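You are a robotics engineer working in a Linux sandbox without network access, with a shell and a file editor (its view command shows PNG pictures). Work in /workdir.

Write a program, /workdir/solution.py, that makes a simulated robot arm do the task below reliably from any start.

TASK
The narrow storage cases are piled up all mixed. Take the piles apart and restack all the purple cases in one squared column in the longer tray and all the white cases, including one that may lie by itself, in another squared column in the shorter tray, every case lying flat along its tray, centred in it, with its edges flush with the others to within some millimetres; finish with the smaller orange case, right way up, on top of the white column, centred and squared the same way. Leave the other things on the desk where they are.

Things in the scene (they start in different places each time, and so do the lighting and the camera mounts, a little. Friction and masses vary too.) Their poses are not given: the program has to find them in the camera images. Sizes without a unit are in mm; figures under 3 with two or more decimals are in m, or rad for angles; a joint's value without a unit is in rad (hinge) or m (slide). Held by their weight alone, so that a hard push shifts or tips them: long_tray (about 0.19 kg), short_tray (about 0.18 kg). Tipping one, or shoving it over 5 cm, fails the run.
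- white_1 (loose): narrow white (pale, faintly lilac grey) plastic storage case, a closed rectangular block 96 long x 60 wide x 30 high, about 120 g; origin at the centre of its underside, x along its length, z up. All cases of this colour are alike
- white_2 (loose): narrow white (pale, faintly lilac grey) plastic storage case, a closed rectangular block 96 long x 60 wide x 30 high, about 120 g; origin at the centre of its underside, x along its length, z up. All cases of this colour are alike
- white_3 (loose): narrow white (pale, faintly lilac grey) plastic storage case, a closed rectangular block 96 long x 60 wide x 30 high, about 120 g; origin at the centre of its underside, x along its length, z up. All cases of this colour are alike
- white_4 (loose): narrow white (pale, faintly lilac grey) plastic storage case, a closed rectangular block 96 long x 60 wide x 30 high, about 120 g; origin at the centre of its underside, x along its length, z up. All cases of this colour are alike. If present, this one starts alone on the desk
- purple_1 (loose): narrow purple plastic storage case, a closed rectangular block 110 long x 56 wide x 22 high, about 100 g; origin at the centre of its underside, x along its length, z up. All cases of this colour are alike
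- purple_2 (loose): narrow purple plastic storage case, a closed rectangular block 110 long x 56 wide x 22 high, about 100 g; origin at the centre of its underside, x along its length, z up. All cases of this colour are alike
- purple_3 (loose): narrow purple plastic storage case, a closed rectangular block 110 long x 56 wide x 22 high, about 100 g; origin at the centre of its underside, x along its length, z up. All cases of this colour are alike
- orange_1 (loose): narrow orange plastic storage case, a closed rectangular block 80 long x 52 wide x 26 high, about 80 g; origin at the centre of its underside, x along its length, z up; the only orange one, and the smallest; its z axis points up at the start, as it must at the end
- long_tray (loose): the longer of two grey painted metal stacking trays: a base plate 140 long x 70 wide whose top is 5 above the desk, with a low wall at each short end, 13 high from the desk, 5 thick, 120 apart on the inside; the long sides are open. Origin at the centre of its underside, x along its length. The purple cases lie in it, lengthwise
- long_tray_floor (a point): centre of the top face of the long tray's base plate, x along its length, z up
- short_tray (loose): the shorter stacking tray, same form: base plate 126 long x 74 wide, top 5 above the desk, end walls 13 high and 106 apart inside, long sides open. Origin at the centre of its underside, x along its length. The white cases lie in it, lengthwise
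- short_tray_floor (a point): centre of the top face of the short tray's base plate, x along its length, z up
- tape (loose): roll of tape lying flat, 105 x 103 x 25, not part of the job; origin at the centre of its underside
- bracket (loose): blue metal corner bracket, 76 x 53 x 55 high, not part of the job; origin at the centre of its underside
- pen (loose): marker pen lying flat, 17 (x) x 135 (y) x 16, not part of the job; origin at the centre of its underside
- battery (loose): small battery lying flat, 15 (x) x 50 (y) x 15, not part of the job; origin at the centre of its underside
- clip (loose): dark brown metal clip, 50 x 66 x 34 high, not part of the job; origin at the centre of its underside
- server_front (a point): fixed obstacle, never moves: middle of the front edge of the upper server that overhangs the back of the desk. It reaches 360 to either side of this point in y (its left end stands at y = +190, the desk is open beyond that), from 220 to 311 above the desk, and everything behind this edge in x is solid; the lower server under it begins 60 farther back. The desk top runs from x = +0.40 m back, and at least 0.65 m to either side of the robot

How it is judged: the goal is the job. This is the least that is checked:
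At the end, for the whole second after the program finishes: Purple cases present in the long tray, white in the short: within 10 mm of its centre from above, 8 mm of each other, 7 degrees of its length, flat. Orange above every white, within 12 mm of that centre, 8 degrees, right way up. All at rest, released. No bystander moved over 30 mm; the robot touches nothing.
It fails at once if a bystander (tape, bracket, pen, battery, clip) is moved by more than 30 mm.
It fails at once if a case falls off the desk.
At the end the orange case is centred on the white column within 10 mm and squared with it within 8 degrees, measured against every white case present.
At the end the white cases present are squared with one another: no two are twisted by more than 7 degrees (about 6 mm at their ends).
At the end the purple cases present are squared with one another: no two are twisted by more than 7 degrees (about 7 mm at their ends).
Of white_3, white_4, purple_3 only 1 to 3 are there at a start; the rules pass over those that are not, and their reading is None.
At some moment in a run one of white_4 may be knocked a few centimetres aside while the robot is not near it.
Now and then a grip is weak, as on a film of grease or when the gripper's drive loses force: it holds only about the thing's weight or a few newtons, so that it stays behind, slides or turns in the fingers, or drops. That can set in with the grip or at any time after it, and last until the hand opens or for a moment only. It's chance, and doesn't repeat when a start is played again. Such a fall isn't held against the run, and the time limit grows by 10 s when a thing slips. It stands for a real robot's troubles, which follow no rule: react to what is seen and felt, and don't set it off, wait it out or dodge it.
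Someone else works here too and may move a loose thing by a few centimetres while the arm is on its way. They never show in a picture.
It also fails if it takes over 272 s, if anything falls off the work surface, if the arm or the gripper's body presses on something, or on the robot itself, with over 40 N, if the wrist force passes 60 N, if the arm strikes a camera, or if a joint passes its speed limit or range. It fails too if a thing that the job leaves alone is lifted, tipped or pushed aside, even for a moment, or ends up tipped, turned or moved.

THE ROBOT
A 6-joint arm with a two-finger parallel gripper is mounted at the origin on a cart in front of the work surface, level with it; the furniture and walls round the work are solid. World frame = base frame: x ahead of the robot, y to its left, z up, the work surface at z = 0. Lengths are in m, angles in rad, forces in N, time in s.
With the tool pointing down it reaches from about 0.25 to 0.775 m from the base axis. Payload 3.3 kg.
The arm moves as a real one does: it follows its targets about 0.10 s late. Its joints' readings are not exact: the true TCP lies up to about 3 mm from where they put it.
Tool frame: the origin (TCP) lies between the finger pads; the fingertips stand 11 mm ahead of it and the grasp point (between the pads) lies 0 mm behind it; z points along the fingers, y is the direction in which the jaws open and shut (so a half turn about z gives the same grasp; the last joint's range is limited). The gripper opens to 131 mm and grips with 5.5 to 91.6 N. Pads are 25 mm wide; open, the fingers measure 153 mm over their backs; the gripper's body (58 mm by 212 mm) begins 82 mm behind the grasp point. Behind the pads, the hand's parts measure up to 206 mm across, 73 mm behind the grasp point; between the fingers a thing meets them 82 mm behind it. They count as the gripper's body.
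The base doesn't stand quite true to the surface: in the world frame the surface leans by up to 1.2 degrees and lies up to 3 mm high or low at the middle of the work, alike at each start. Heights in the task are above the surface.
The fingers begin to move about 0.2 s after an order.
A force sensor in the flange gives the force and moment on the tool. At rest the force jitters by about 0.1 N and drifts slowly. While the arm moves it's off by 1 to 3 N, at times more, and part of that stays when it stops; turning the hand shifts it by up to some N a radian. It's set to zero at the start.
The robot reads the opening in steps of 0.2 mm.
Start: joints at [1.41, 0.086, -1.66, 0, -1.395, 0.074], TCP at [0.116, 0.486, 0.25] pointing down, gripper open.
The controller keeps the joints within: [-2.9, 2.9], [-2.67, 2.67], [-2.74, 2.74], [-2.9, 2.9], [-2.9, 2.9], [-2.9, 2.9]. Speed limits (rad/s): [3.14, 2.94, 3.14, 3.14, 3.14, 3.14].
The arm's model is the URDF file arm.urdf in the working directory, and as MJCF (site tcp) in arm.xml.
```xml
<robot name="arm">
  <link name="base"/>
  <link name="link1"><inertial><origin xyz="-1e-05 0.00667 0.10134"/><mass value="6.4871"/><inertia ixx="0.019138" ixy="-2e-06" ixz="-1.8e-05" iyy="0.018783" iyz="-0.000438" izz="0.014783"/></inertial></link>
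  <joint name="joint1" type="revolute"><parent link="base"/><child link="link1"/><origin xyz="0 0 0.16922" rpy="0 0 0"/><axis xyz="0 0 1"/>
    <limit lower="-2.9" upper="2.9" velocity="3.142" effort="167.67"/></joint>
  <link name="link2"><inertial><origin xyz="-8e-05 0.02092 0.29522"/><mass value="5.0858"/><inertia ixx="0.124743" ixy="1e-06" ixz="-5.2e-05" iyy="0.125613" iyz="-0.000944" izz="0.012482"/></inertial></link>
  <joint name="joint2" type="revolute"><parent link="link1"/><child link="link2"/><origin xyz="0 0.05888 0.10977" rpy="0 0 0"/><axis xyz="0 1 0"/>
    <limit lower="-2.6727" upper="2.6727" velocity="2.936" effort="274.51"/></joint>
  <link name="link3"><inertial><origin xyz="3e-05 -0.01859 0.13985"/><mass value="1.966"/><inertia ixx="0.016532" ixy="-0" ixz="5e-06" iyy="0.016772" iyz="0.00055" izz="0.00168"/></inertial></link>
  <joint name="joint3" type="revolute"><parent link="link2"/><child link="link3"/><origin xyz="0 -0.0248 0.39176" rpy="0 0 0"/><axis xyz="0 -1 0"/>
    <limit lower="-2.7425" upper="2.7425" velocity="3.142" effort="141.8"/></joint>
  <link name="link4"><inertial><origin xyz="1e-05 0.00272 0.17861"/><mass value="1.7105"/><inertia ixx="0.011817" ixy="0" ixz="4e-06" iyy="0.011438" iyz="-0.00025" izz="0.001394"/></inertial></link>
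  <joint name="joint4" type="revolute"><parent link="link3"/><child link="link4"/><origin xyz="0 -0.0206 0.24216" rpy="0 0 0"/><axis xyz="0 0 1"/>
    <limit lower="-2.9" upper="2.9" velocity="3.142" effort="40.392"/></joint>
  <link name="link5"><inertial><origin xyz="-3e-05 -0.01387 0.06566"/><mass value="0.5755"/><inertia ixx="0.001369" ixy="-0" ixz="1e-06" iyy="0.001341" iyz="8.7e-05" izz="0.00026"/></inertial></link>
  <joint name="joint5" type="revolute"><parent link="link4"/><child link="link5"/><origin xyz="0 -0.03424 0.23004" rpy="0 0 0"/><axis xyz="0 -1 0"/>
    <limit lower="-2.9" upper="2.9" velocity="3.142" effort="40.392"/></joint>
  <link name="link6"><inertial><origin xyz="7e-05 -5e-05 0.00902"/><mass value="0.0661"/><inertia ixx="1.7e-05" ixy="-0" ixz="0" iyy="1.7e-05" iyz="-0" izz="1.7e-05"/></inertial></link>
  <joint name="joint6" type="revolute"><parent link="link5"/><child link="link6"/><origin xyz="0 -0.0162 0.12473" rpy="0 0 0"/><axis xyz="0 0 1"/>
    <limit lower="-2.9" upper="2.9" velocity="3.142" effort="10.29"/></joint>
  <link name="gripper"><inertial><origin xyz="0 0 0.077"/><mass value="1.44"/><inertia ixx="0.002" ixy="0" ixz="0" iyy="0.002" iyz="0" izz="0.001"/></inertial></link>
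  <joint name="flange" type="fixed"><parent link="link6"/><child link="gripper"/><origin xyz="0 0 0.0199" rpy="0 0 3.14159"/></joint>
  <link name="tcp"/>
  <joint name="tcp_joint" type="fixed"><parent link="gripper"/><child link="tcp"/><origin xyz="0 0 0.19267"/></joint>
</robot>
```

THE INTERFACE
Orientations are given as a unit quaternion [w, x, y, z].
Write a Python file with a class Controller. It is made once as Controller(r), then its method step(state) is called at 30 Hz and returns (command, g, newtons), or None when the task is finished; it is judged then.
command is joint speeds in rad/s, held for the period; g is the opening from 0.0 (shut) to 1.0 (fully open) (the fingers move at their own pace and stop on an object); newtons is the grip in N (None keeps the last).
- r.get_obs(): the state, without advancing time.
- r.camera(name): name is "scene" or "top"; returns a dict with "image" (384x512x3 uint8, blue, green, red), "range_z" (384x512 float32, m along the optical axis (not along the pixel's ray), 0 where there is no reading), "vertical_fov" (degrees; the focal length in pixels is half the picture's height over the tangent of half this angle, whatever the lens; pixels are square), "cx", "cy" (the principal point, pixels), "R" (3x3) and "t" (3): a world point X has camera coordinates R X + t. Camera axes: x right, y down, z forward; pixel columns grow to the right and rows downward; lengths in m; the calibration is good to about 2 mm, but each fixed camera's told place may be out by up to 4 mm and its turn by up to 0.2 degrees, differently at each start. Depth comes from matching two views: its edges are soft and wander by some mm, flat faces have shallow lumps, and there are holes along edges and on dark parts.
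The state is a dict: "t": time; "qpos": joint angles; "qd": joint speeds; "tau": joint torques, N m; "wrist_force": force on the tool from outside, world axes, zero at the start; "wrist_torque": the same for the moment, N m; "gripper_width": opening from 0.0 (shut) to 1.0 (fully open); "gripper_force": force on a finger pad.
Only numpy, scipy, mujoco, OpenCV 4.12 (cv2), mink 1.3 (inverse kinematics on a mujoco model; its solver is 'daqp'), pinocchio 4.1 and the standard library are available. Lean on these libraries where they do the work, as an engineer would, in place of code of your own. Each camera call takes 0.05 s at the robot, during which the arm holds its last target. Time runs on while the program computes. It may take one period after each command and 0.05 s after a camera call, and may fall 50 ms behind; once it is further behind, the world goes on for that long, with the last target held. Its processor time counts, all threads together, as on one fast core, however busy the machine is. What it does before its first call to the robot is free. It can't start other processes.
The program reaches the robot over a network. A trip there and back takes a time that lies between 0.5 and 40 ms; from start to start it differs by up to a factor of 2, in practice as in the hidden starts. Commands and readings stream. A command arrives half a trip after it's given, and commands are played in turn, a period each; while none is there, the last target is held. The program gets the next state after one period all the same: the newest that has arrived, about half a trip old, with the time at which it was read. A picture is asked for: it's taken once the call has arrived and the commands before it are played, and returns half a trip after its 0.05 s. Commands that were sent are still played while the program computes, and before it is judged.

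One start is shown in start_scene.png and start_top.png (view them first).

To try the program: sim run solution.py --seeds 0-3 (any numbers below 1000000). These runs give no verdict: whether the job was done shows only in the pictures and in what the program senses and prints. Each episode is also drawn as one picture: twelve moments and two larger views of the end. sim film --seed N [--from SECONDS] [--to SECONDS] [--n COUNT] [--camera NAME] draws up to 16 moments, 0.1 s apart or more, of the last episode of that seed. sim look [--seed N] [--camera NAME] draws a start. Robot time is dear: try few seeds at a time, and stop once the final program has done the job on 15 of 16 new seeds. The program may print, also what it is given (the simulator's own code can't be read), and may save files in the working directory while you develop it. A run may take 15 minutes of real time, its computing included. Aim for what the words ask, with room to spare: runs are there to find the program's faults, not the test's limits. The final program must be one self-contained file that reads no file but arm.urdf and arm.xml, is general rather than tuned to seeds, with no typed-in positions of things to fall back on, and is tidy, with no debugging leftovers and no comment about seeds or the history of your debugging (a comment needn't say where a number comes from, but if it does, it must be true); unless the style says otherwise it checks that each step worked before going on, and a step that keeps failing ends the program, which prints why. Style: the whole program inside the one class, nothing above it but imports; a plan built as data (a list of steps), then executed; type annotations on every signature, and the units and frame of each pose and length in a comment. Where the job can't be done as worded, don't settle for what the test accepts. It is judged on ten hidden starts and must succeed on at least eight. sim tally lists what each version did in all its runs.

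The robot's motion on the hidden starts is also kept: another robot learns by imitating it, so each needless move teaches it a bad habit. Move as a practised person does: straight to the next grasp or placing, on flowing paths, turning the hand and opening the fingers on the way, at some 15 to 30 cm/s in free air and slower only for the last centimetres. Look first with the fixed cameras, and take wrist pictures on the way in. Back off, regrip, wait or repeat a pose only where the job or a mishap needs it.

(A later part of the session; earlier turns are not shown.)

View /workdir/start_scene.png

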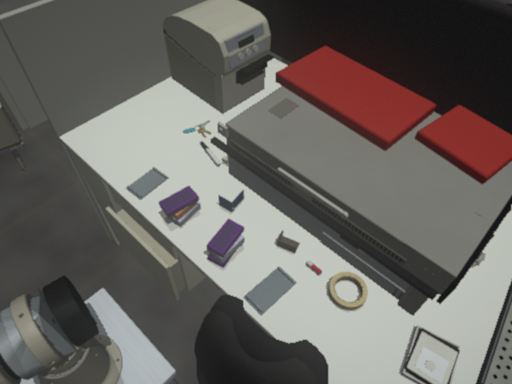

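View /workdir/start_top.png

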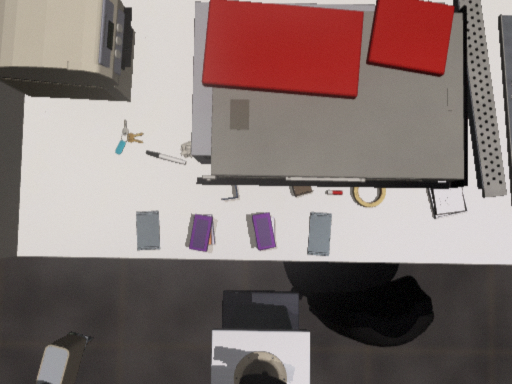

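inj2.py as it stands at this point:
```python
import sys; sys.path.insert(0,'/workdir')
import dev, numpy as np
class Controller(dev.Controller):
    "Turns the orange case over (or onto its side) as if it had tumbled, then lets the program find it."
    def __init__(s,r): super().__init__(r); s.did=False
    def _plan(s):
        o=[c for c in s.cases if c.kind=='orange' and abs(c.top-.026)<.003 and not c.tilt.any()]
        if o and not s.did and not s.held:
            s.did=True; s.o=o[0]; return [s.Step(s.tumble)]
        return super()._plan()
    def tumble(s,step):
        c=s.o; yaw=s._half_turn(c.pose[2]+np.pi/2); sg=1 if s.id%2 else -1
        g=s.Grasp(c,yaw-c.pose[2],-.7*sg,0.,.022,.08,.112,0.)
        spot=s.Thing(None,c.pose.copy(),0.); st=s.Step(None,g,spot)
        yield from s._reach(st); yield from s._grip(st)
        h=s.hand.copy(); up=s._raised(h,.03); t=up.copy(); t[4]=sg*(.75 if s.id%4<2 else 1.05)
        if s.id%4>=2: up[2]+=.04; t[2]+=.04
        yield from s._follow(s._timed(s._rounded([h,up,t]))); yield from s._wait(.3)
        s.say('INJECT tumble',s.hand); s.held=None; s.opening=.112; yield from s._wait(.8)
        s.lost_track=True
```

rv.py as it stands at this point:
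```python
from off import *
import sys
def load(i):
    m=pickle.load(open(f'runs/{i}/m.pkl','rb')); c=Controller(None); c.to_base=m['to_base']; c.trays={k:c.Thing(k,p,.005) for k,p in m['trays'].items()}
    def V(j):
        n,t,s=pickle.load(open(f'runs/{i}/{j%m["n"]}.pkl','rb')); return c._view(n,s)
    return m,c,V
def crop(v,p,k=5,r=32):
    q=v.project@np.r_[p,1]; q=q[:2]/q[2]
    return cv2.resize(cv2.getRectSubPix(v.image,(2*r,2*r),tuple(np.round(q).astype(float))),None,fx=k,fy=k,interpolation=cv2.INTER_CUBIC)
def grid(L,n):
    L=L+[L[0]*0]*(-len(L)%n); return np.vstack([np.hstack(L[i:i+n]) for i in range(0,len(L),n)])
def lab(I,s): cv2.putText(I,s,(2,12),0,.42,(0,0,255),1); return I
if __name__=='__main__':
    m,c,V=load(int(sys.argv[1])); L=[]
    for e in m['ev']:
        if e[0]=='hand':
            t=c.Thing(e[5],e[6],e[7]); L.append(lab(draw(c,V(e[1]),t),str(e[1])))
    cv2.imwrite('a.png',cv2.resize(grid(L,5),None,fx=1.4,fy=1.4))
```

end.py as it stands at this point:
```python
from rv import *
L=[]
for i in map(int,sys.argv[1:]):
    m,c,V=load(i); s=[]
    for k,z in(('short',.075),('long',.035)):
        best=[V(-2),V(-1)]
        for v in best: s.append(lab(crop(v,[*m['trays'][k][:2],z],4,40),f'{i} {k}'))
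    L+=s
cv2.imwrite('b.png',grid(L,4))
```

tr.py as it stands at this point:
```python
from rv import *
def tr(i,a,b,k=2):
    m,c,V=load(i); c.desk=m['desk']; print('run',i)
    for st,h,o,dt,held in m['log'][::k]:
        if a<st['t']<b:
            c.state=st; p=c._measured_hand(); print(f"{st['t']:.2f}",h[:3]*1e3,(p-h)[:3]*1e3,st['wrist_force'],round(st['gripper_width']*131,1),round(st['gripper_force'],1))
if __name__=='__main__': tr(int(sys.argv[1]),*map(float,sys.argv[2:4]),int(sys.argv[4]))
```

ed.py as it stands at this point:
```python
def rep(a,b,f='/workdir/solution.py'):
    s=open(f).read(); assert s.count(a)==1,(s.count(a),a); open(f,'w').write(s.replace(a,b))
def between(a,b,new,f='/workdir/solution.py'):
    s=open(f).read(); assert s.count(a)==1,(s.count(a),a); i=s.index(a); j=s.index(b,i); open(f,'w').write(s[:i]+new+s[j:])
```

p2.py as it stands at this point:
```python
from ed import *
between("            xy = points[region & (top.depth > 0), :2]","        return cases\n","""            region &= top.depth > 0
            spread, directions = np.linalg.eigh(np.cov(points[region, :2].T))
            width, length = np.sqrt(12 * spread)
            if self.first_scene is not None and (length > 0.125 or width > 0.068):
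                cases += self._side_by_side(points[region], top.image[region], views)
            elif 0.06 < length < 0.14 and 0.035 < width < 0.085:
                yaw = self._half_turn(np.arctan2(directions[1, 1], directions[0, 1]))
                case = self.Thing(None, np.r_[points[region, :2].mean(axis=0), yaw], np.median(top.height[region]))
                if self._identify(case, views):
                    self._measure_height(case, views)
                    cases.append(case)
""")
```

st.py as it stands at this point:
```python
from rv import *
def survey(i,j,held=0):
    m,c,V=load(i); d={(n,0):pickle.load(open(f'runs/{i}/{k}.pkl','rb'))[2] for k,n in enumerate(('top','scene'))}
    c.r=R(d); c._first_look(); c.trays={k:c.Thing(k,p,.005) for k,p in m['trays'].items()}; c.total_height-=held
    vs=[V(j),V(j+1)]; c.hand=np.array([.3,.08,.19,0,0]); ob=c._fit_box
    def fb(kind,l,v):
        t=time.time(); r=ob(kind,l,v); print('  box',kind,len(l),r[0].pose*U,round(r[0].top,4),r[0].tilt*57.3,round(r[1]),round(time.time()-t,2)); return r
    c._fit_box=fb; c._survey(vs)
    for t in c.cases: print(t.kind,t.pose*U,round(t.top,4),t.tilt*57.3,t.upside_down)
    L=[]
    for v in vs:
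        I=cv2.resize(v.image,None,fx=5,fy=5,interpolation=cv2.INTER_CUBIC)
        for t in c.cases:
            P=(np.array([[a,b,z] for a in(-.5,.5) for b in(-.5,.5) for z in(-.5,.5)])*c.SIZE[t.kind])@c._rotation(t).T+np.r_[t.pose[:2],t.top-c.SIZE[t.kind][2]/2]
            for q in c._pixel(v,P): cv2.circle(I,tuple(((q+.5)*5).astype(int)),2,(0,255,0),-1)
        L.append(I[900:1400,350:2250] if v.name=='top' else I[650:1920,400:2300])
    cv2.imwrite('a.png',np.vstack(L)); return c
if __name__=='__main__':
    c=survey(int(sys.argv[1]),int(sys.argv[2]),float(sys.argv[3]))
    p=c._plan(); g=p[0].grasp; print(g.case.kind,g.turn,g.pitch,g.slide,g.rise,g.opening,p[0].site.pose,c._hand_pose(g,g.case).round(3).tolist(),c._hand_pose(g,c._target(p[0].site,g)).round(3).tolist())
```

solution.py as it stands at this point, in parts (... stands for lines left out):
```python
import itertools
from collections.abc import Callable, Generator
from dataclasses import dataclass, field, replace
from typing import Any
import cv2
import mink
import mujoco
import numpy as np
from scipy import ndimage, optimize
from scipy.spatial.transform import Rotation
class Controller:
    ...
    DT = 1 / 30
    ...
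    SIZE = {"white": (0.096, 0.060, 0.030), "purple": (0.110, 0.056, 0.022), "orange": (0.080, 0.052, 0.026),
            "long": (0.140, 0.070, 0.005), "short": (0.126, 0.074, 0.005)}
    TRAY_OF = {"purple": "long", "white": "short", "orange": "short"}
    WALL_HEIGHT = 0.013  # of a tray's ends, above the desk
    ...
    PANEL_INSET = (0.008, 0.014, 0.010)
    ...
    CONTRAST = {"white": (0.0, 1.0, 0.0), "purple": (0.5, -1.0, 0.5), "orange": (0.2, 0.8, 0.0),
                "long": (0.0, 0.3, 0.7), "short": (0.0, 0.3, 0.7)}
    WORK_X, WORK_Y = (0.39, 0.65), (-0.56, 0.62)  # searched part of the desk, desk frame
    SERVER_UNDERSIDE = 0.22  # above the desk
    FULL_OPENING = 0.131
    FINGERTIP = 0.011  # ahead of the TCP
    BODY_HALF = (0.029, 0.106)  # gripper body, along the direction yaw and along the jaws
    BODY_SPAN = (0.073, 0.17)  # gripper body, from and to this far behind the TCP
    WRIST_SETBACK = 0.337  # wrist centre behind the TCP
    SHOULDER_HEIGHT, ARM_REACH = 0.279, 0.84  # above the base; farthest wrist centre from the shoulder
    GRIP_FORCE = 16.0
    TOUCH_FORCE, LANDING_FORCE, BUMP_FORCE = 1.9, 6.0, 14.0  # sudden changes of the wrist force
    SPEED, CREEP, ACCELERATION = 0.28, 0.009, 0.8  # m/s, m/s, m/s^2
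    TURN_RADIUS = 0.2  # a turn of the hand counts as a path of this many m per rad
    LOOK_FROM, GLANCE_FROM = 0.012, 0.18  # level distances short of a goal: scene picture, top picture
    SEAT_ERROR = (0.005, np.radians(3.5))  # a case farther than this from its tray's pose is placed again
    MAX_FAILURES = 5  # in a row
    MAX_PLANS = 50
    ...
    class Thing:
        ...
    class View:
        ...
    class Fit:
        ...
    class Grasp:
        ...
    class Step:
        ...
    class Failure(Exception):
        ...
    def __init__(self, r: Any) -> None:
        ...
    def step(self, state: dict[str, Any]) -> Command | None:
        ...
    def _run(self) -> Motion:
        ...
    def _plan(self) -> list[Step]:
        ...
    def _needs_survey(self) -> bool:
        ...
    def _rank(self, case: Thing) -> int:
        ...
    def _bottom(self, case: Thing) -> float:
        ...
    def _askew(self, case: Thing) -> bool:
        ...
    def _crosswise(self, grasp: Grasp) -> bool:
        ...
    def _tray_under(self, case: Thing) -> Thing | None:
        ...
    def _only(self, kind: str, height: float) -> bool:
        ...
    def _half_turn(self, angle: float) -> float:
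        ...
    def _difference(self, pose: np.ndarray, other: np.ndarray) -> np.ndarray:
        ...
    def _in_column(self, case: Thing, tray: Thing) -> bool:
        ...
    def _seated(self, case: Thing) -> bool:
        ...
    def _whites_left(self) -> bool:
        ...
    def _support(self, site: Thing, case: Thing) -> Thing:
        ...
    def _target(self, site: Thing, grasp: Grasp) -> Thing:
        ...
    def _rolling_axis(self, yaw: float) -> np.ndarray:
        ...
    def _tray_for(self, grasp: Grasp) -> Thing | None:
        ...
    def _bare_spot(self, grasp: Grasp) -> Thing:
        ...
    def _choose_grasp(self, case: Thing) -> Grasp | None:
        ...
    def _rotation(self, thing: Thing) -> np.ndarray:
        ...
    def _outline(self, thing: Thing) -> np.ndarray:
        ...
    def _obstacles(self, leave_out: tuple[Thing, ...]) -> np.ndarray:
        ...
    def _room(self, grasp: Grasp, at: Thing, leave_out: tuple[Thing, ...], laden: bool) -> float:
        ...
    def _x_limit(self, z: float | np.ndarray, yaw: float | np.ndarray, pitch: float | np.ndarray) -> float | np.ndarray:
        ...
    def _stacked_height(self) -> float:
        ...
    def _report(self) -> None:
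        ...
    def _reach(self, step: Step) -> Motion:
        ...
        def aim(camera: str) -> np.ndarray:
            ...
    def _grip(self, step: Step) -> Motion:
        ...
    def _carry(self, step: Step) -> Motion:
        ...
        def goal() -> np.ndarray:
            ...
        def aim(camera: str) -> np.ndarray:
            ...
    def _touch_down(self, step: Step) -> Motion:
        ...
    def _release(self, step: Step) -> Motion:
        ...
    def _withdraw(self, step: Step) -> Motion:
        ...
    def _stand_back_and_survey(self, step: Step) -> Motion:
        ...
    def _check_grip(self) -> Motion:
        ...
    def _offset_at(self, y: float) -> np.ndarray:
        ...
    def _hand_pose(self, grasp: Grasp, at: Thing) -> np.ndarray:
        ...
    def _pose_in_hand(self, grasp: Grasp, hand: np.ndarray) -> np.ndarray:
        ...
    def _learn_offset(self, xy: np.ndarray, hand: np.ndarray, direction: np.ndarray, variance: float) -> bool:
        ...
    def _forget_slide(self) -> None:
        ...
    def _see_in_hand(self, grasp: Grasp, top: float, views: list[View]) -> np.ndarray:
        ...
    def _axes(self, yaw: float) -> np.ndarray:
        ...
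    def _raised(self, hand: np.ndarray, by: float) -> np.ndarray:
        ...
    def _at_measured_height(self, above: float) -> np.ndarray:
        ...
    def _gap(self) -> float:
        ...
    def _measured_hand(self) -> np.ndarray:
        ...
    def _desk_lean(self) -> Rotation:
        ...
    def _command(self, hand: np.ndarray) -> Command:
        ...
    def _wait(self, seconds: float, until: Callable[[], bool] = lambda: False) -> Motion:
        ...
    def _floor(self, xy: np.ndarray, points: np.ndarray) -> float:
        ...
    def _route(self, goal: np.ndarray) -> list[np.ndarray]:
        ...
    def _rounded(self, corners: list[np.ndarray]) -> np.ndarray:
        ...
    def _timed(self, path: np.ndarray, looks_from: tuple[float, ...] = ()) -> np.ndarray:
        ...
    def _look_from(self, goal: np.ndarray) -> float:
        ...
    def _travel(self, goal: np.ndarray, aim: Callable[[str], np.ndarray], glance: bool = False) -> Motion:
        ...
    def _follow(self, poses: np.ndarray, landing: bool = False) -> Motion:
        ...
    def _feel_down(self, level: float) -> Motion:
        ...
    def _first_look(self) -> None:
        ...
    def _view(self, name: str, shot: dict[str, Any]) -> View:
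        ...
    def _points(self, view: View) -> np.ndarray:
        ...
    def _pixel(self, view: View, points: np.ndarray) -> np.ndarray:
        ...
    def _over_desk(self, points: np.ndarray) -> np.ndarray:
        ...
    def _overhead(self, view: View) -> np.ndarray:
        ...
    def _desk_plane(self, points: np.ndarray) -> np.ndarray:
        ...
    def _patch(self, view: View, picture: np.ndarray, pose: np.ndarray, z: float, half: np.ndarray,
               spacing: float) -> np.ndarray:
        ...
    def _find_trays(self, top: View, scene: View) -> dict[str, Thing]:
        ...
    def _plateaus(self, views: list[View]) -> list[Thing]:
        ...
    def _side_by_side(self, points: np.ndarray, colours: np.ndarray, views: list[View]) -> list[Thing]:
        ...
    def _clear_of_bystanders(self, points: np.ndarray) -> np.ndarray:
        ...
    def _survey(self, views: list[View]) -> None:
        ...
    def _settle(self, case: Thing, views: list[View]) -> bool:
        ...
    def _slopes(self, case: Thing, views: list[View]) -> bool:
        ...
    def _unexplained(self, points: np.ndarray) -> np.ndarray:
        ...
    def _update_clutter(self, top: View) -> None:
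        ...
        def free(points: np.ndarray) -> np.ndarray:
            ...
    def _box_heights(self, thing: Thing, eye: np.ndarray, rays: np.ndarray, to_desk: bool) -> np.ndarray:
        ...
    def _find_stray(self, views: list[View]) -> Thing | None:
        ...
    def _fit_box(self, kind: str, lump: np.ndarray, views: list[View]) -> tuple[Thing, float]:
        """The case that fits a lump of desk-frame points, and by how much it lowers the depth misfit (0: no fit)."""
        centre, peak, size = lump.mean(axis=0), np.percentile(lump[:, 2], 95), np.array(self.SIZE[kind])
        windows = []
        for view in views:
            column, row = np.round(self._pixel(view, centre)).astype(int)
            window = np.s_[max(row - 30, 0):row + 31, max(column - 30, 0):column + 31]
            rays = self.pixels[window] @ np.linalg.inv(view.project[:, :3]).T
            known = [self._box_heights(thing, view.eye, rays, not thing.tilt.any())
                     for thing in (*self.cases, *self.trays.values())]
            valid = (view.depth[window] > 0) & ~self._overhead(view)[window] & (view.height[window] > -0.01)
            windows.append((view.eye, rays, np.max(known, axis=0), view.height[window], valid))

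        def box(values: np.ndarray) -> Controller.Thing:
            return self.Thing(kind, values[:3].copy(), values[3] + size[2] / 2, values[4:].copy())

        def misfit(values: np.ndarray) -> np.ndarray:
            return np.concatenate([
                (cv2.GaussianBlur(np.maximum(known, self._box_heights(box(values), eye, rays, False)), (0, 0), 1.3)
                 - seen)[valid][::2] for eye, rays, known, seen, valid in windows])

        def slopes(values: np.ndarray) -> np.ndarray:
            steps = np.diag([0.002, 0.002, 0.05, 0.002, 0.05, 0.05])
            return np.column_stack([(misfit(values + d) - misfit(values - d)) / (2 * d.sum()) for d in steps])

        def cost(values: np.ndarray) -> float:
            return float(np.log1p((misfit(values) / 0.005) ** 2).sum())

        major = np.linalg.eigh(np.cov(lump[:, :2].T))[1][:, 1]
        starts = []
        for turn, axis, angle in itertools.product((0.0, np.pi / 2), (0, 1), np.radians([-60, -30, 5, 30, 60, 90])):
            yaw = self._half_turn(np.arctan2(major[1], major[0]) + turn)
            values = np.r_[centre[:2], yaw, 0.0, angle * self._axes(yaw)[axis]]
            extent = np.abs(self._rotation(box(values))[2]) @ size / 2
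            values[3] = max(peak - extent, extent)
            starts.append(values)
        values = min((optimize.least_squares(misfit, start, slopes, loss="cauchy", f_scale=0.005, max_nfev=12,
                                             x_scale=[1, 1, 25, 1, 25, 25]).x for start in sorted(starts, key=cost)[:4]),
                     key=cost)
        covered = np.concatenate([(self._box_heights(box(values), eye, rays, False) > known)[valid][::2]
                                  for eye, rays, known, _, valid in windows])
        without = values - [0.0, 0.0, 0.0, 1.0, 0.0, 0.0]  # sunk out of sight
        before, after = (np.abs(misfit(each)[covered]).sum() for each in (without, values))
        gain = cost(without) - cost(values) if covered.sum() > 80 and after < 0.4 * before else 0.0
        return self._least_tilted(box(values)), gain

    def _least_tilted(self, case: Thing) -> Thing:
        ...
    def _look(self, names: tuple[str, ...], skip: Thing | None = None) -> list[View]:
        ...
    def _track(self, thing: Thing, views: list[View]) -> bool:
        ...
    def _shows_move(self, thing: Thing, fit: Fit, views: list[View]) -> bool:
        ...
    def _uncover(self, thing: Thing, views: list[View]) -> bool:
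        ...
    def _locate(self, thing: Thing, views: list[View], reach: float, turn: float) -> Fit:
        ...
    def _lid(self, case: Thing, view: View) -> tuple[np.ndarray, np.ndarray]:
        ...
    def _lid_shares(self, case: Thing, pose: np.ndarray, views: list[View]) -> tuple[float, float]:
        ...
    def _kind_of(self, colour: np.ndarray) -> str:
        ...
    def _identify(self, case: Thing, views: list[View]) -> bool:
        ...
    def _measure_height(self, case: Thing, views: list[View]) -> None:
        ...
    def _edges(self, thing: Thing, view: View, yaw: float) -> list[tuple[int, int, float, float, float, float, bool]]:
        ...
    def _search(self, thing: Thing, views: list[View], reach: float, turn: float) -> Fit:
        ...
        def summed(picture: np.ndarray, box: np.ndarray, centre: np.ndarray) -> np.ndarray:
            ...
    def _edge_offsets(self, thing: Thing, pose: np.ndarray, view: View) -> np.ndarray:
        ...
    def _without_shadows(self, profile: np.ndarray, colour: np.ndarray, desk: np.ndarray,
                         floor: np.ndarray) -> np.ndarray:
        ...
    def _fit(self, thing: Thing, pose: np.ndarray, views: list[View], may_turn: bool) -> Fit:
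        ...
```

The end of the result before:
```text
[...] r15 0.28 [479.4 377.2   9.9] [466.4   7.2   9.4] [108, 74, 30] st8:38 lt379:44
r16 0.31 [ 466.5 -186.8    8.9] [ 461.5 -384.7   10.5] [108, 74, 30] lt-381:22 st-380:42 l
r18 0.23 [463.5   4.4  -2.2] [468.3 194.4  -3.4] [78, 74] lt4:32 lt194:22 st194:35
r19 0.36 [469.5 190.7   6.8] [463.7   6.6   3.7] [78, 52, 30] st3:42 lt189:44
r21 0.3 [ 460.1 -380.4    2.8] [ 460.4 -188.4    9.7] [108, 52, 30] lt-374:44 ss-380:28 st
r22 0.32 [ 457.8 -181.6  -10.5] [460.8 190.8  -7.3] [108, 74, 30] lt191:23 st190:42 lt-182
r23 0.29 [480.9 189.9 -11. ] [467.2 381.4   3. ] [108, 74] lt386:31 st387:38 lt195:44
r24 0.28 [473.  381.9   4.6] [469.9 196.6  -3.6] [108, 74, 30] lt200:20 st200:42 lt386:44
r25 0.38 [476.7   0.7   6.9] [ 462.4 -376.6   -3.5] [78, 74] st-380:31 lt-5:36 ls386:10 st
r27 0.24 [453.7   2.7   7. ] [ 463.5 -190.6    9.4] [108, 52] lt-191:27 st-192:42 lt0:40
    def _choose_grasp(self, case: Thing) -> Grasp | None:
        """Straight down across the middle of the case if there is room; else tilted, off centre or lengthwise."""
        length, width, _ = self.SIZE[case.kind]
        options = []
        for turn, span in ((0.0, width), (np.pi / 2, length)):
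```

```bash
cd /workdir && sim run inj2.py --seeds 14,22,25,18 && for i in 32 33 34 35; do echo == $i; grep -A30 -B1 "INJ" logs/$i.txt | grep -E "PLAN|INJ" | cut -c1-300; done
```

```text
seed 14: ran (86.74 s, 0.7 s of it while the program computed)
  peaks (forces smoothed over 0.04 s; joint_speed as a share of its limit): {'wrist_N': 23.68, 'joint_speed': 0.61}
  printed:
    run 32
    Column with purple on top: 71 mm high, 2.0 mm and 0.2 degrees off its tray
    Column with orange on top: 91 mm high, 0.5 mm and 0.1 degrees off its tray
seed 22: ran (56.88 s, 0.18 s of it while the program computed)
  peaks (forces smoothed over 0.04 s; joint_speed as a share of its limit): {'wrist_N': 22.23, 'joint_speed': 0.52}
  printed:
    run 34
    Column with purple on top: 49 mm high, 0.3 mm and 0.4 degrees off its tray
    Column with orange on top: 121 mm high, 2.0 mm and 0.4 degrees off its tray
seed 25: ran (79.18 s, 0.88 s of it while the program computed)
  peaks (forces smoothed over 0.04 s; joint_speed as a share of its limit): {'wrist_N': 24.86, 'joint_speed': 0.64}
  printed:
    run 33
    Column with purple on top: 49 mm high, 1.2 mm and 0.0 degrees off its tray
    Column with orange on top: 121 mm high, 1.1 mm and 0.0 degrees off its tray
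seed 18: ran (72.97 s, 0.29 s of it while the program computed)
  peaks (forces smoothed over 0.04 s; joint_speed as a share of its limit): {'wrist_N': 25.29, 'joint_speed': 0.64}; upsets: ['short_tray was moved 35 mm at 8.1 s']
  printed:
    run 35
    52.2 s: the hand bumped into something
    Column with purple on top: 71 mm high, 0.5 mm and 0.2 degrees off its tray
    Column with orange on top: 121 mm high, 0.3 mm and 0.4 degrees off its tray
seed 14 drawn, picture: /workdir/pics/film_51_14.png
seed 18 drawn, picture: /workdir/pics/film_51_18.png
seed 22 drawn, picture: /workdir/pics/film_51_22.png
seed 25 drawn, picture: /workdir/pics/film_51_25.png
4 run
== 32
 39.98 [33] INJECT tumble [ 0.46564207 -0.35001497  0.052       1.51253673 -0.75      ]
 40.78 [33] PLAN ['_stand_back_and_survey'] | white[467.5, 194.5, -3.4]@35 purple[461.5, 4.2, -2.1]@71 white[476.1, -182.4, -1.4]@30
 44.38 [35] PLAN ['_reach'] orange[460.5, -379.9, 0.6]@26 UPSIDE -> None[466.2, -335.0, -3.2]@0 g [-1.6, -0.8, 0.0, 112.0] | purple[461.5, 4.3, -2.1]@71 white[467.4, 194.5, -3.3]@35 white[476.0, -182.5, -1.3]@30 orange[460.5, -379.9, 0.6]@26 UPSIDE
 52.81 [39] PLAN ['_stand_back_and_survey'] | purple[461.1, 4.4, -2.2]@71 white[467.0, 194.4, -3.3]@35 white[475.8, -182.5, -1.3]@30 orange[466.2, -335.0, -3.2]@39 tilt[89.9, -5.1]
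 56.64 [41] PLAN ['_reach'] orange[465.7, -335.0, -0.7]@37 tilt[-89.9, 7.2] -> None[466.2, -335.0, -3.2]@0 g [1.6, -0.8, 0.0, 112.0] | purple[461.6, 4.2, -2.2]@71 white[467.0, 194.6, -3.4]@35 white[475.9, -182.5, -1.3]@30 orange[465.7, -335.0, -0.7]@37 tilt[-89.9, 7.2]
 65.44 [45] PLAN ['_stand_back_and_survey'] | purple[461.4, 4.3, -2.2]@71 white[467.2, 194.5, -3.3]@35 white[475.9, -182.5, -1.3]@30 orange[466.2, -335.0, -3.2]@26
 69.11 [47] PLAN ['_reach'] white[475.9, -182.5, -1.1]@30 -> short[468.7, 194.2, -3.2]@5 g [0.0, 0.0, 0.0, 92.0] | purple[461.6, 4.2, -2.2]@71 white[467.0, 194.4, -3.2]@35 white[475.9, -182.5, -1.1]@30 orange[465.3, -337.0, -2.7]@26
 75.99 [54] PLAN ['_reach'] orange[465.3, -337.0, -2.7]@26 -> short[468.7, 194.2, -3.2]@5 g [-0.0, 0.0, 0.0, 84.0] | purple[461.7, 4.3, -2.1]@71 orange[465.3, -337.0, -2.7]@26 white[468.6, 194.7, -3.3]@65
 84.06 [61] PLAN [] | purple[461.7, 4.3, -2.1]@71 orange[468.8, 194.7, -3.3]@91
 85.12 [63] PLAN [] | purple[461.7, 4.3, -2.1]@71 orange[468.5, 194.7, -3.1]@91
== 33
 38.19 [34] INJECT tumble [0.46548304 0.15767527 0.052      1.53891481 0.75      ]
 38.99 [34] PLAN ['_stand_back_and_survey'] | white[456.7, -6.9, -2.1]@65 purple[461.8, -188.6, 0.8]@49 white[466.3, -379.1, -3.5]@30
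 41.73 [36] PLAN ['_reach'] orange[468.0, 188.6, 1.9]@26 UPSIDE -> None[465.0, 155.0, -2.1]@0 g [-1.6, -0.8, 0.0, 112.0] | white[456.9, -6.7, -2.2]@65 purple[461.4, -188.6, 0.9]@49 white[466.3, -379.2, -3.5]@30 orange[468.0, 188.6, 1.9]@26 UPSIDE
 49.31 [40] PLAN ['_stand_back_and_survey'] | white[456.9, -6.7, -2.1]@65 purple[461.7, -188.6, 0.8]@49 white[466.3, -379.2, -3.7]@30 orange[465.0, 155.0, -2.1]@39 tilt[89.9, -3.3]
 52.34 [42] PLAN ['_reach'] orange[463.6, 155.8, -7.7]@36 tilt[-92.6, 2.2] -> None[465.0, 155.0, -2.1]@0 g [1.6, -0.8, 0.0, 112.0] | white[456.9, -6.8, -2.1]@65 purple[461.9, -188.6, 0.8]@49 white[466.3, -379.2, -3.7]@30 orange[463.6, 155.8, -7.7]@36 tilt[-92.6, 2.2]
 61.07 [46] PLAN ['_stand_back_and_survey'] | white[456.8, -6.8, -2.1]@65 purple[461.9, -188.6, 0.9]@49 white[466.4, -379.2, -3.7]@30 orange[465.0, 155.0, -2.1]@26
 64.00 [48] PLAN ['_reach'] white[466.3, -379.2, -3.6]@30 -> short[455.7, -6.6, -2.1]@5 g [0.0, 0.0, 0.0, 92.0] | white[456.8, -6.8, -2.1]@65 purple[461.7, -188.6, 0.8]@49 white[466.3, -379.2, -3.6]@30 orange[461.5, 153.2, -1.0]@26
 71.30 [55] PLAN ['_reach'] orange[461.6, 153.3, -1.0]@26 -> short[455.7, -6.6, -2.1]@5 g [-0.0, 0.0, 0.0, 84.0] | purple[461.7, -188.6, 0.8]@49 orange[461.6, 153.3, -1.0]@26 white[456.8, -6.8, -2.1]@95
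 76.52 [61] PLAN [] | purple[461.8, -188.6, 0.8]@49 orange[456.6, -6.9, -2.0]@121
 77.58 [63] PLAN [] | purple[461.8, -188.6, 0.8]@49 orange[456.5, -7.2, -2.1]@121
== 34
 37.81 [34] INJECT tumble [ 0.46640017  0.16658385  0.092      -1.40862305 -1.05      ]
 38.61 [34] PLAN ['_stand_back_and_survey'] | white[464.3, -190.3, 9.6]@65 purple[453.9, 2.2, 6.3]@49 white[462.8, 379.3, 4.3]@30
 41.31 [36] PLAN ['_reach'] white[462.9, 379.1, 4.2]@30 -> short[463.6, -190.7, 9.3]@5 g [-0.0, 0.0, 0.0, 92.0] | white[464.3, -190.3, 9.5]@65 purple[453.8, 2.2, 6.4]@49 white[462.9, 379.1, 4.2]@30 orange[486.3, 107.8, 12.3]@26
 48.15 [43] PLAN ['_reach'] orange[486.4, 107.8, 12.4]@26 -> short[463.6, -190.7, 9.3]@5 g [0.0, 0.0, 0.0, 84.0] | purple[453.7, 2.2, 6.4]@49 orange[486.4, 107.8, 12.4]@26 white[464.7, -190.8, 9.5]@95
 54.20 [49] PLAN [] | purple[453.8, 2.2, 6.4]@49 orange[465.1, -191.1, 9.5]@121
 55.27 [51] PLAN [] | purple[453.8, 2.2, 6.4]@49 orange[465.6, -191.3, 9.8]@121
== 35
 50.50 [41] INJECT tumble [ 0.48938284 -0.00515787  0.092      -1.52166414  1.05      ]
 51.30 [41] PLAN ['_stand_back_and_survey'] | white[497.5, 398.1, 1.6]@65 purple[481.6, 189.7, -10.9]@71 white[475.4, -378.2, -11.9]@30
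 52.17 [41] PLAN ['_stand_back_and_survey'] | white[497.5, 398.1, 1.6]@65 purple[481.6, 189.7, -10.9]@71 white[475.4, -378.2, -11.9]@30
 54.67 [43] PLAN ['_reach'] white[475.4, -378.1, -11.9]@30 -> short[497.7, 398.2, 2.8]@5 g [-0.0, 0.0, 0.0, 92.0] | purple[481.4, 189.7, -10.9]@71 white[497.4, 398.2, 1.7]@65 white[475.4, -378.1, -11.9]@30 orange[468.2, 48.3, -2.1]@26
 63.72 [50] PLAN ['_reach'] orange[468.1, 48.3, -1.8]@26 -> short[497.7, 398.2, 2.8]@5 g [-0.0, 0.0, 0.0, 84.0] | purple[481.6, 189.7, -10.8]@71 orange[468.1, 48.3, -1.8]@26 white[497.7, 398.5, 2.2]@95
 70.29 [56] PLAN [] | purple[481.7, 189.7, -10.7]@71 orange[498.4, 398.7, 2.8]@121
 71.36 [58] PLAN [] | purple[481.7, 189.7, -10.8]@71 orange[497.6, 398.5, 3.2]@121
```

```bash
cd /workdir && cat > end.py <<'E'
from rv import *
L=[]
for i in map(int,sys.argv[1:]):
    m,c,V=load(i); p=m['trays']['short']
    tops=[j for j in range(m['n']-4) if pickle.load(open(f'runs/{i}/{j}.pkl','rb'))[0]=='top' and c._patch(V(j),c._overhead(V(j)).astype('f'),p,.05,np.array([22,18]),.003).max()==0]
    for k,v,z in(('short',V(tops[-1]),.06),('short',V(-1),.075),('long',V(-2),.035),('long',V(-1),.035)):
        L.append(lab(crop(v,[*m['trays'][k][:2],z],3,40),f'{i} {k}'))
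cv2.imwrite('b.png',grid(L,8))
E
python end.py 32 33 34 35 24 26 27 29 30 31 21 22 23
```

View /workdir/b.png

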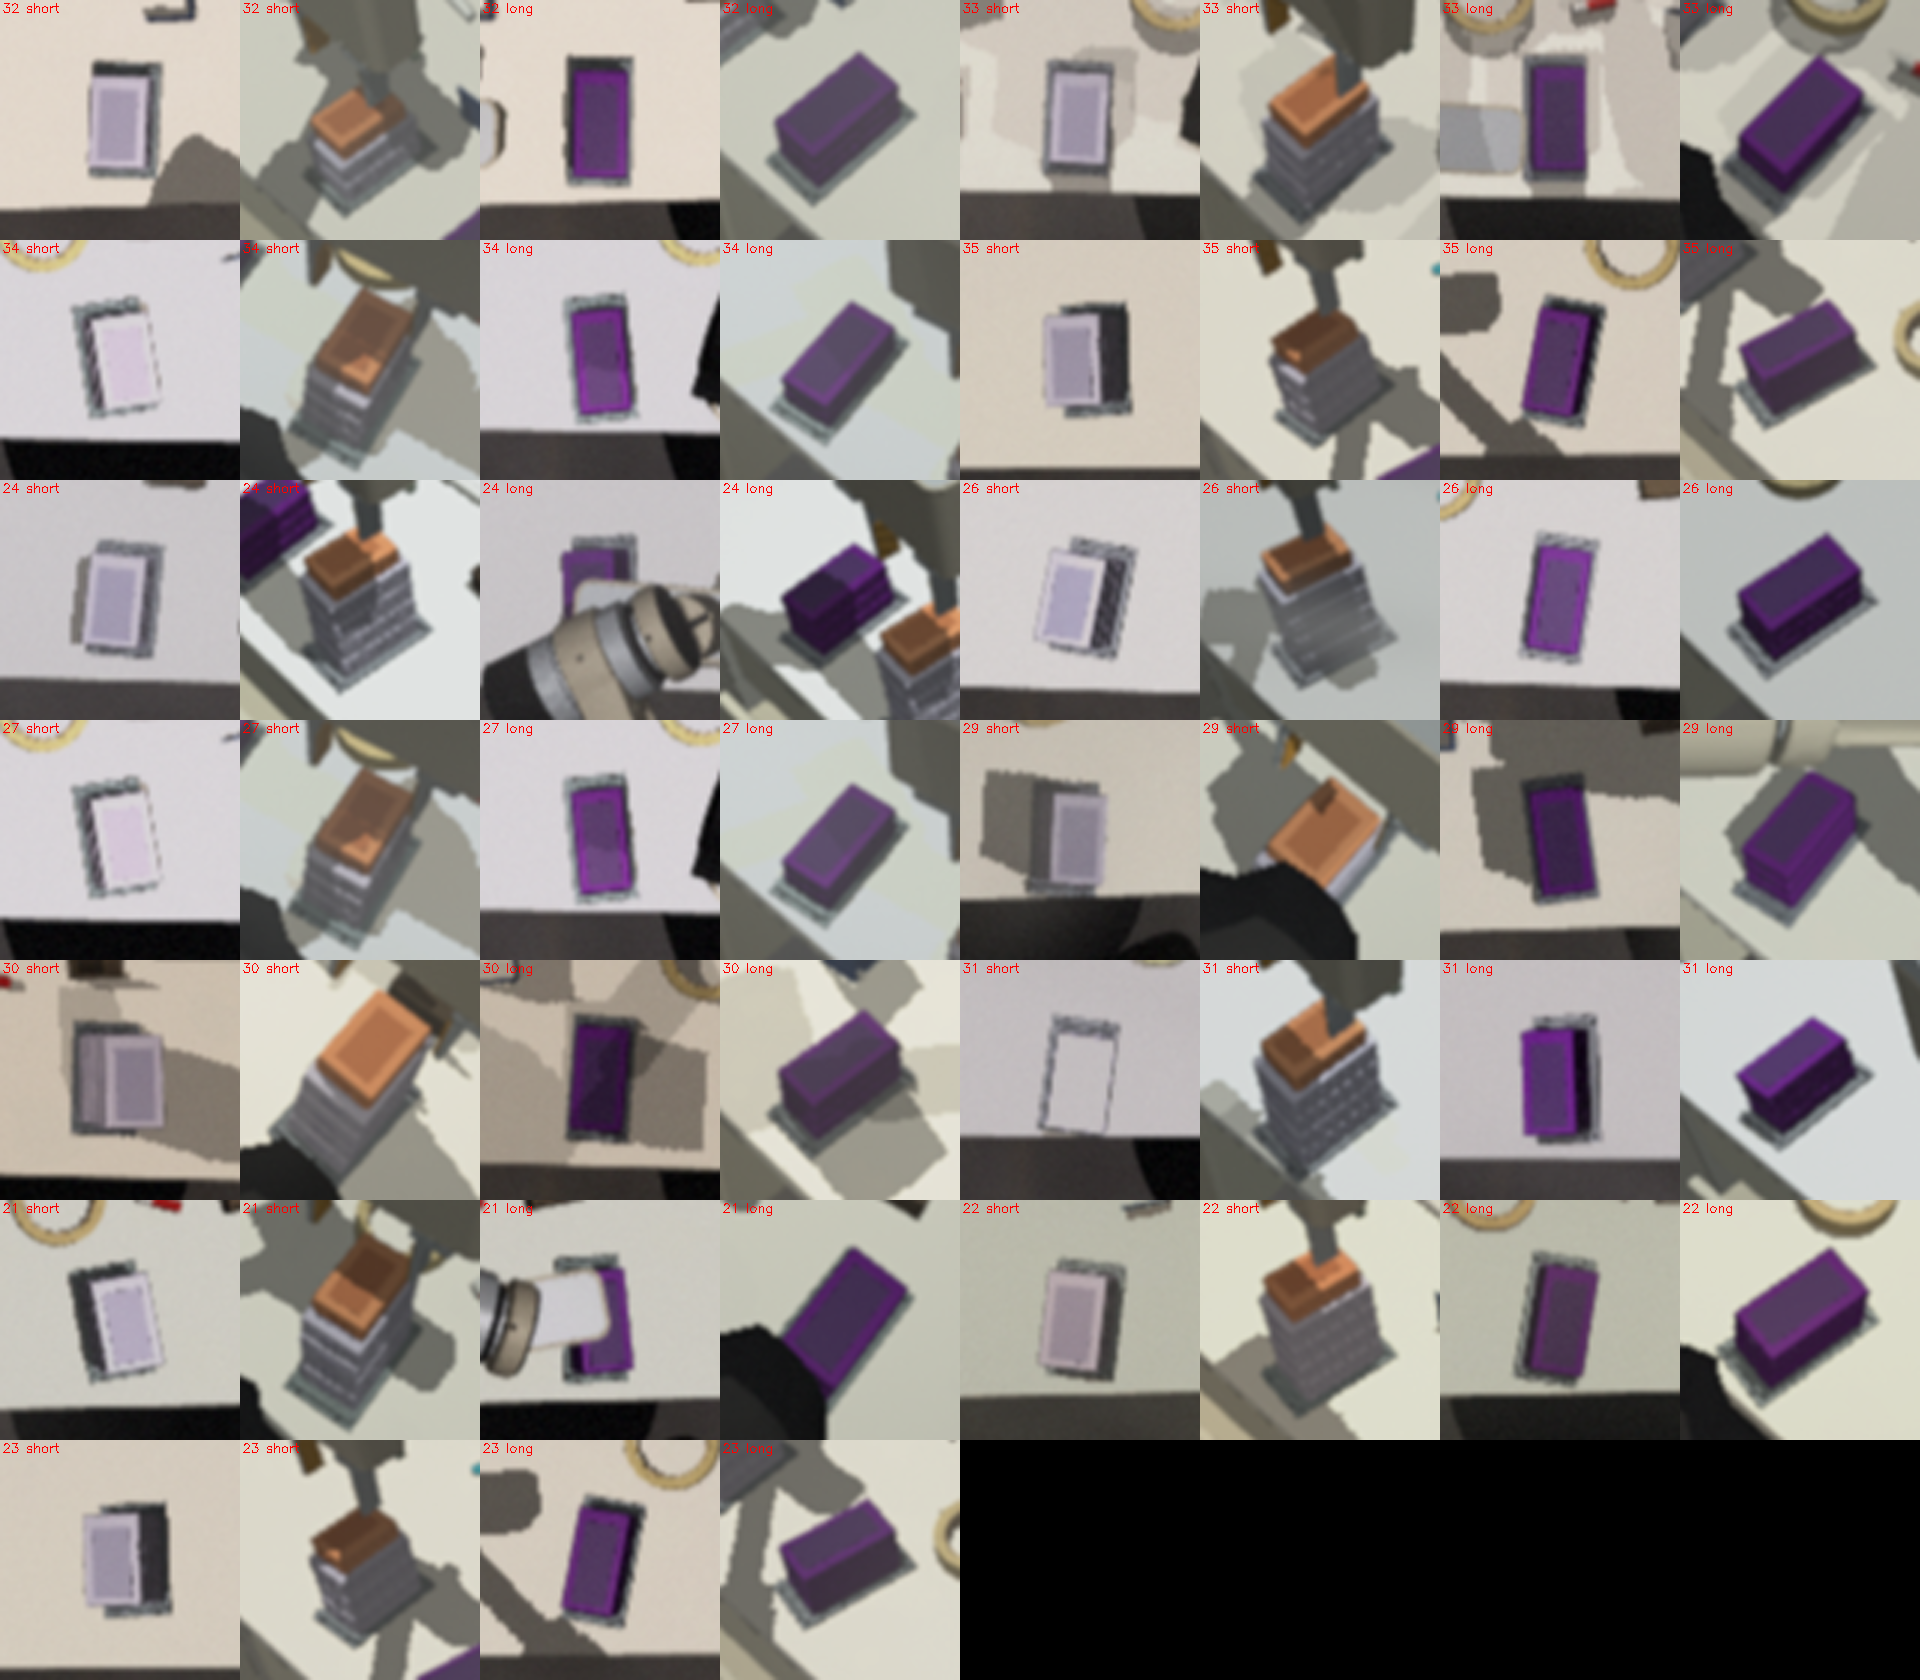

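```bash
cd /workdir && python tr.py 35 51.3 52.4 2; awk 'length>120{print FILENAME": "FNR": "length}' solution.py; python -m pyflakes solution.py 2>&1 | head; grep -n "self.MAX_PLANS\|CONTRAST" solution.py
```

```text
run 35
51.33 [489.3  -5.   92.8] [ 0.3 -0.3 -0.4] [6.3 1.1 1.5] 112.1 0.0
51.40 [488.6  -4.1  94.7] [ 1.  -1.2 -2.3] [6.2 0.8 1.4] 112.1 0.0
51.47 [486.9  -1.8  96.9] [ 2.7 -3.5 -4.5] [6.5 0.8 1.5] 112.1 0.0
51.53 [483.3   1.7  99.5] [ 5.7 -6.7 -6.6] [5.7 0.3 0.5] 112.1 0.0
51.60 [477.4   6.5 102.4] [  9.5 -10.4  -8.4] [ 5.2  1.3 -0.4] 112.1 0.0
51.67 [470.5  12.4 105.6] [ 13.2 -13.6  -9.1] [ 5.7  1.4 -0.3] 112.1 0.0
51.73 [464.   18.7 108.8] [ 16.3 -16.   -8.3] [ 6.7  0.7 -0.8] 112.1 0.0
51.80 [458.3  25.  111.8] [ 16.5 -17.2  -7.1] [ 1.1 -1.8 -0.9] 112.1 0.0
51.87 [453.5  31.1 114.8] [ 14.2 -16.9  -6.1] [ 1.8 -0.   0. ] 112.1 0.0
51.93 [459.9  20.8 112.1] [0. 0. 0.] [-13.2  -2.3  -4.6] 112.1 0.0
52.00 [459.9  20.8 112.1] [-6.3  6.4  3.2] [-13.2   5.2  -3.5] 112.1 0.0
52.07 [459.9  20.8 112.1] [-5.1  7.1  6.4] [-18.1   9.5   4.4] 112.1 0.0
52.13 [459.9  20.8 112.1] [-2.   3.7  4.7] [5.6 0.1 0.1] 112.1 0.0
52.20 [459.6  20.9 112.3] [-1.3  0.9  2.4] [ 4.6 -0.2 -0.3] 112.1 0.0
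52.27 [458.3  21.4 112.9] [ 0.2 -0.3  1. ] [4.6 1.2 0.1] 112.1 0.0
52.33 [455.7  22.3 114.1] [ 3.1 -1.3 -0.4] [3.3 1.4 0.5] 112.1 0.0
solution.py: 356: 121
solution.py: 1093: 121
solution.py: 1287: 124
solution.py: 1325: 122
37:    CONTRAST = {"white": (0.0, 1.0, 0.0), "purple": (0.5, -1.0, 0.5), "orange": (0.2, 0.8, 0.0),
156:        for _ in range(self.MAX_PLANS):
1250:        contrast = np.float32([self.CONTRAST[thing.kind]]) / (0.025 if is_case else 0.06)
1303:        profile = np.log(colour + 8) @ self.CONTRAST[thing.kind]
```

```bash
cd /workdir && for n in 356 1093 1287 1325; do sed -n "$n,$((n+1))p" solution.py; done; sed -n 150,182p solution.py; sed -n '/def _look_from/,/def _follow/p' solution.py; sed -n '/def _find_trays/,/def _plateaus/p' solution.py;  sed -n '/def _settle/,/def _slopes/p' solution.py
```

```text
                cost = 2 * rank + turn + abs(lean) + 40 * abs(slide) - 10 * play + 50 * rise + 6 * abs(case.tilt @ along)
                options.append((cost, self.Grasp(case, yaw - case.pose[2], first - tilt, slide, rise, span,
                                             x_scale=[1, 1, 25, 1, 25, 25]).x for start in sorted(starts, key=cost)[:4]),
                     key=cost)
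        """Per visible piece of edge: [axis, outward sign, place along it, is panel, outward offset, strength, shadowed]."""
        pieces = []
        """Edge profiles of an empty tray. Shadows have the desk's tint, so if the floor is bluer, tint shows the edge."""
        if len(floor) < 150:
    # ------------------------------------------------------------------ planning

    def _run(self) -> Motion:
        """Plan for what can be seen, carry the plan out, and plan again for what that uncovers."""
        self.commanded.update(self.state["qpos"])
        failures, checked = 0, False
        for _ in range(self.MAX_PLANS):
            try:
                if self.first_scene is None:
                    self._first_look()
                    self.hand = self._measured_hand()
                plan = self._plan()
                if not plan and checked:
                    self._report()
                    return
                checked = not plan
                for step in plan or [self.Step(self._withdraw)]:
                    yield from step.action(step)
                    if step.action == self._release:
                        failures = 0
            except self.Failure as failure:
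                failures += 1
                print(f"{self.state['t']:.1f} s: {failure}")
                if failures >= self.MAX_FAILURES:
                    print(f"Stopped after {failures} failures in a row: {failure}")
                    return
        print("Stopped: the cases do not stay where they are put")

    def _plan(self) -> list[Step]:
        """The steps that move the next case; none when the job is done."""
        placing = (self._carry, self._touch_down, self._release)
        if self._needs_survey():
            return [self.Step(self._stand_back_and_survey)]
    def _look_from(self, goal: np.ndarray) -> float:
        """How far short of a goal to take the last picture of it.

        As late as possible, unless the chair hides one end of the place, for then the hand must not hide the other.
        """
        column, row = np.round(self._pixel(self.first_scene, goal[:3] - [0.06, 0.0, 0.02])).astype(int)
        behind_chair = self.first_scene.height[np.clip(row, 0, 383), np.clip(column, 0, 511)] > 0.2
        return 0.11 if behind_chair and self.hand[1] > goal[1] + 0.16 else self.LOOK_FROM

    def _travel(self, goal: np.ndarray, aim: Callable[[str], np.ndarray], glance: bool = False) -> Motion:
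        """Move to a hand pose in one sweep. Near the end aim(camera) renews the goal, and the change is blended in.

        With glance, the goal is also checked from above, just before the hand covers it.
        """
        for _ in range(self.MAX_FAILURES):
            glance_from = min(self.GLANCE_FROM, 0.85 * np.linalg.norm(goal[:2] - self.hand[:2]))
            glance = glance and glance_from > 0.12
            look_from = self.LOOK_FROM if glance else self._look_from(goal)
            poses = self._timed(self._rounded(self._route(goal)), (glance_from, look_from) if glance else (look_from,))
            distance = np.linalg.norm(poses[:, :2] - goal[:2], axis=1)
            look = int(np.argmax(distance < look_from) or np.argmax(poses[:, 2]))
            early = int(np.argmax(distance < glance_from)) if glance else 0
            if glance:
                yield from self._follow(poses[:early])
                aim("top")
            yield from self._follow(poses[early:look])
            change = aim("scene") - goal
            goal = goal + change
            if np.linalg.norm(change[:3]) < 0.005 + 0.25 * look_from and abs(change[3]) < 0.12:
                rest = poses[look:]
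                periods = min(np.sum(distance[look:] > self.LOOK_FROM) + 8, len(rest))
                blend = np.minimum(np.arange(1, len(rest) + 1) / periods, 1.0)[:, None]
                yield from self._follow(rest + change * blend ** 2 * (3 - 2 * blend), landing=True)
                return
        raise self.Failure("the goal keeps moving")

    def _follow(self, poses: np.ndarray, landing: bool = False) -> Motion:
    def _find_trays(self, top: View, scene: View) -> dict[str, Thing]:
        """Try both trays on every low, dark patch of the desk and keep the best pair."""
        spacing, middle = 0.004, np.array([np.mean(self.WORK_X), np.mean(self.WORK_Y), 0.0])
        half = np.round(np.array([np.ptp(self.WORK_X), np.ptp(self.WORK_Y)]) / 2 / spacing).astype(int)
        red = self._patch(top, top.image, middle, 0.005, half, spacing)[..., 2]
        low = np.abs(self._patch(top, top.height, middle, 0.005, half, spacing) - 0.005) < 0.014
        dark = low & (red < 0.93 * np.median(red[low]))
        inside = ndimage.distance_transform_edt(np.pad(dark, 1))[1:-1, 1:-1] * spacing
        found = {"long": [], "short": []}
        while inside.max() > 0.02:
            row, column = np.unravel_index(inside.argmax(), inside.shape)
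            inside[max(row - 10, 0):row + 11] = 0.0
            start = middle + np.r_[(np.array([column, row]) - half) * spacing, 0.0]
            for kind, fits in found.items():
                tries = (self._search(self.Thing(kind, start, self.SIZE[kind][2]), [view], 0.05, 0.7)
                         for view in (top, scene))
                if fit := next((each for each in tries if each.pose is not None), None):
                    heights = self._patch(top, top.height, fit.pose, 0.005, np.array([16, 11]), spacing)
                    if np.mean((heights > 0.022) & (heights < 1)) < 0.02:  # else it is a pile's shadow
                        fits.append(fit)
        pairs = [pair for pair in itertools.product(*found.values())
                 if np.linalg.norm(pair[0].pose[:2] - pair[1].pose[:2]) > 0.06]
        if not pairs:
            raise self.Failure("the two trays were not found")
        best = max(pairs, key=lambda pair: sum(fit.support * fit.share for fit in pair))
        return {kind: self.Thing(kind, fit.pose, self.SIZE[kind][2]) for kind, fit in zip(found, best)}

    def _plateaus(self, views: list[View]) -> list[Thing]:
    def _settle(self, case: Thing, views: list[View]) -> bool:
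        """Refine a roughly known case; returns whether it is one and lies flat."""
        flips = (0.0, np.pi) if abs(case.pose[2]) > 1.0 else (0.0,)
        fit = max((self._search(replace(case, pose=case.pose + [0.0, 0.0, flip]), views, 0.016, 0.42)
                   for flip in flips), key=lambda each: each.support)
        if fit.support < 15:
            return False
        started = self.first_scene is not None  # at the start every case lies flat
        if started and self._slopes(replace(case, pose=fit.pose), views):
            return False
        case.pose, case.info, case.readings = fit.pose, fit.info, {}
        case.upside_down = case.kind == "orange" and fit.panel_share < 0.25
        self._measure_height(case, views)
        return True

    def _slopes(self, case: Thing, views: list[View]) -> bool:
```

```bash
cd /workdir && cat > p2.py <<'E'
from ed import *
rep("""                cost = 2 * rank + turn + abs(lean) + 40 * abs(slide) - 10 * play + 50 * rise + 6 * abs(case.tilt @ along)
""","""                cost = (2 * rank + turn + abs(lean) + 40 * abs(slide) - 10 * play + 50 * rise
                        + 6 * abs(case.tilt @ along))
""")
between("        values = min((optimize.least_squares","        covered = ","""        results = [optimize.least_squares(misfit, start, slopes, loss="cauchy", f_scale=0.005, max_nfev=12,
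                                          x_scale=[1, 1, 25, 1, 25, 25]).x for start in sorted(starts, key=cost)[:4]]
        values = min(results, key=cost)
""")
rep('''"""Per visible piece of edge: [axis, outward sign, place along it, is panel, outward offset, strength, shadowed]."""''',
'''"""A row per visible piece of edge.

        Columns: axis across, outward sign, place along the edge, is panel, outward offset, strength, is shadowed.
        """''')
rep("Edge profiles of an empty tray. Shadows have the desk's tint, so if the floor is bluer, tint shows the edge.","An empty tray's edge profiles, by tint where its floor is bluer than the desk, since shadows are not.")
E
python p2.py; awk 'length>120{print FILENAME": "FNR": "length}' solution.py; python st.py 30 13 0 | tail -2; md5sum solution.py; sim run solution.py --seeds 100-103
```

```text
white [ 484.3 -309.8   -1.4] 0.0312 [-2.3 -0.3] False
white 1.5707963267948968 -0.02014226541849294 0.015 0.018 0.128 [ 0.5 -0.5  0.1] [0.486, -0.295, 0.019, 1.547, 0.02] [0.48, -0.465, 0.018, 1.627, -0.02]
34127ba82c6f11a8c546dd98a6c41f5f  solution.py
seed 100: ran (43.04 s, 0.21 s of it while the program computed)
  peaks (forces smoothed over 0.04 s; joint_speed as a share of its limit): {'wrist_N': 19.88, 'joint_speed': 0.32}
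  printed:
    Column with purple on top: 71 mm high, 1.2 mm and 0.1 degrees off its tray
    Column with orange on top: 91 mm high, 1.9 mm and 0.3 degrees off its tray
seed 101: ran (61.96 s, 0.23 s of it while the program computed)
  peaks (forces smoothed over 0.04 s; joint_speed as a share of its limit): {'wrist_N': 18.59, 'joint_speed': 0.37}; upsets: ['white_4 knocked at 32.7 s']
  printed:
    Column with purple on top: 71 mm high, 1.6 mm and 0.2 degrees off its tray
    Column with orange on top: 151 mm high, 1.2 mm and 0.2 degrees off its tray
seed 102: ran (48.71 s, 0.23 s of it while the program computed)
  peaks (forces smoothed over 0.04 s; joint_speed as a share of its limit): {'wrist_N': 22.45, 'joint_speed': 0.24}; upsets: ['short_tray was moved 26 mm at 1.6 s']
  printed:
    35.1 s: the white case slipped and stayed behind
    Column with purple on top: 49 mm high, 2.6 mm and 0.1 degrees off its tray
    Column with orange on top: 121 mm high, 0.8 mm and 1.2 degrees off its tray
seed 103: ran (81.83 s, 0.26 s of it while the program computed)
  peaks (forces smoothed over 0.04 s; joint_speed as a share of its limit): {'wrist_N': 20.23, 'joint_speed': 0.24}; upsets: ['short_tray was moved 18 mm at 5.3 s', 'white_4 knocked at 34.2 s']
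  printed:
    12.4 s: the purple case slipped and stayed behind
    Column with purple on top: 71 mm high, 1.0 mm and 0.2 degrees off its tray
    Column with orange on top: 121 mm high, 0.9 mm and 0.2 degrees off its tray
seed 100 drawn, picture: /workdir/pics/film_55_100.png
seed 101 drawn, picture: /workdir/pics/film_55_101.png
seed 102 drawn, picture: /workdir/pics/film_55_102.png
seed 103 drawn, picture: /workdir/pics/film_55_103.png
4 run
```

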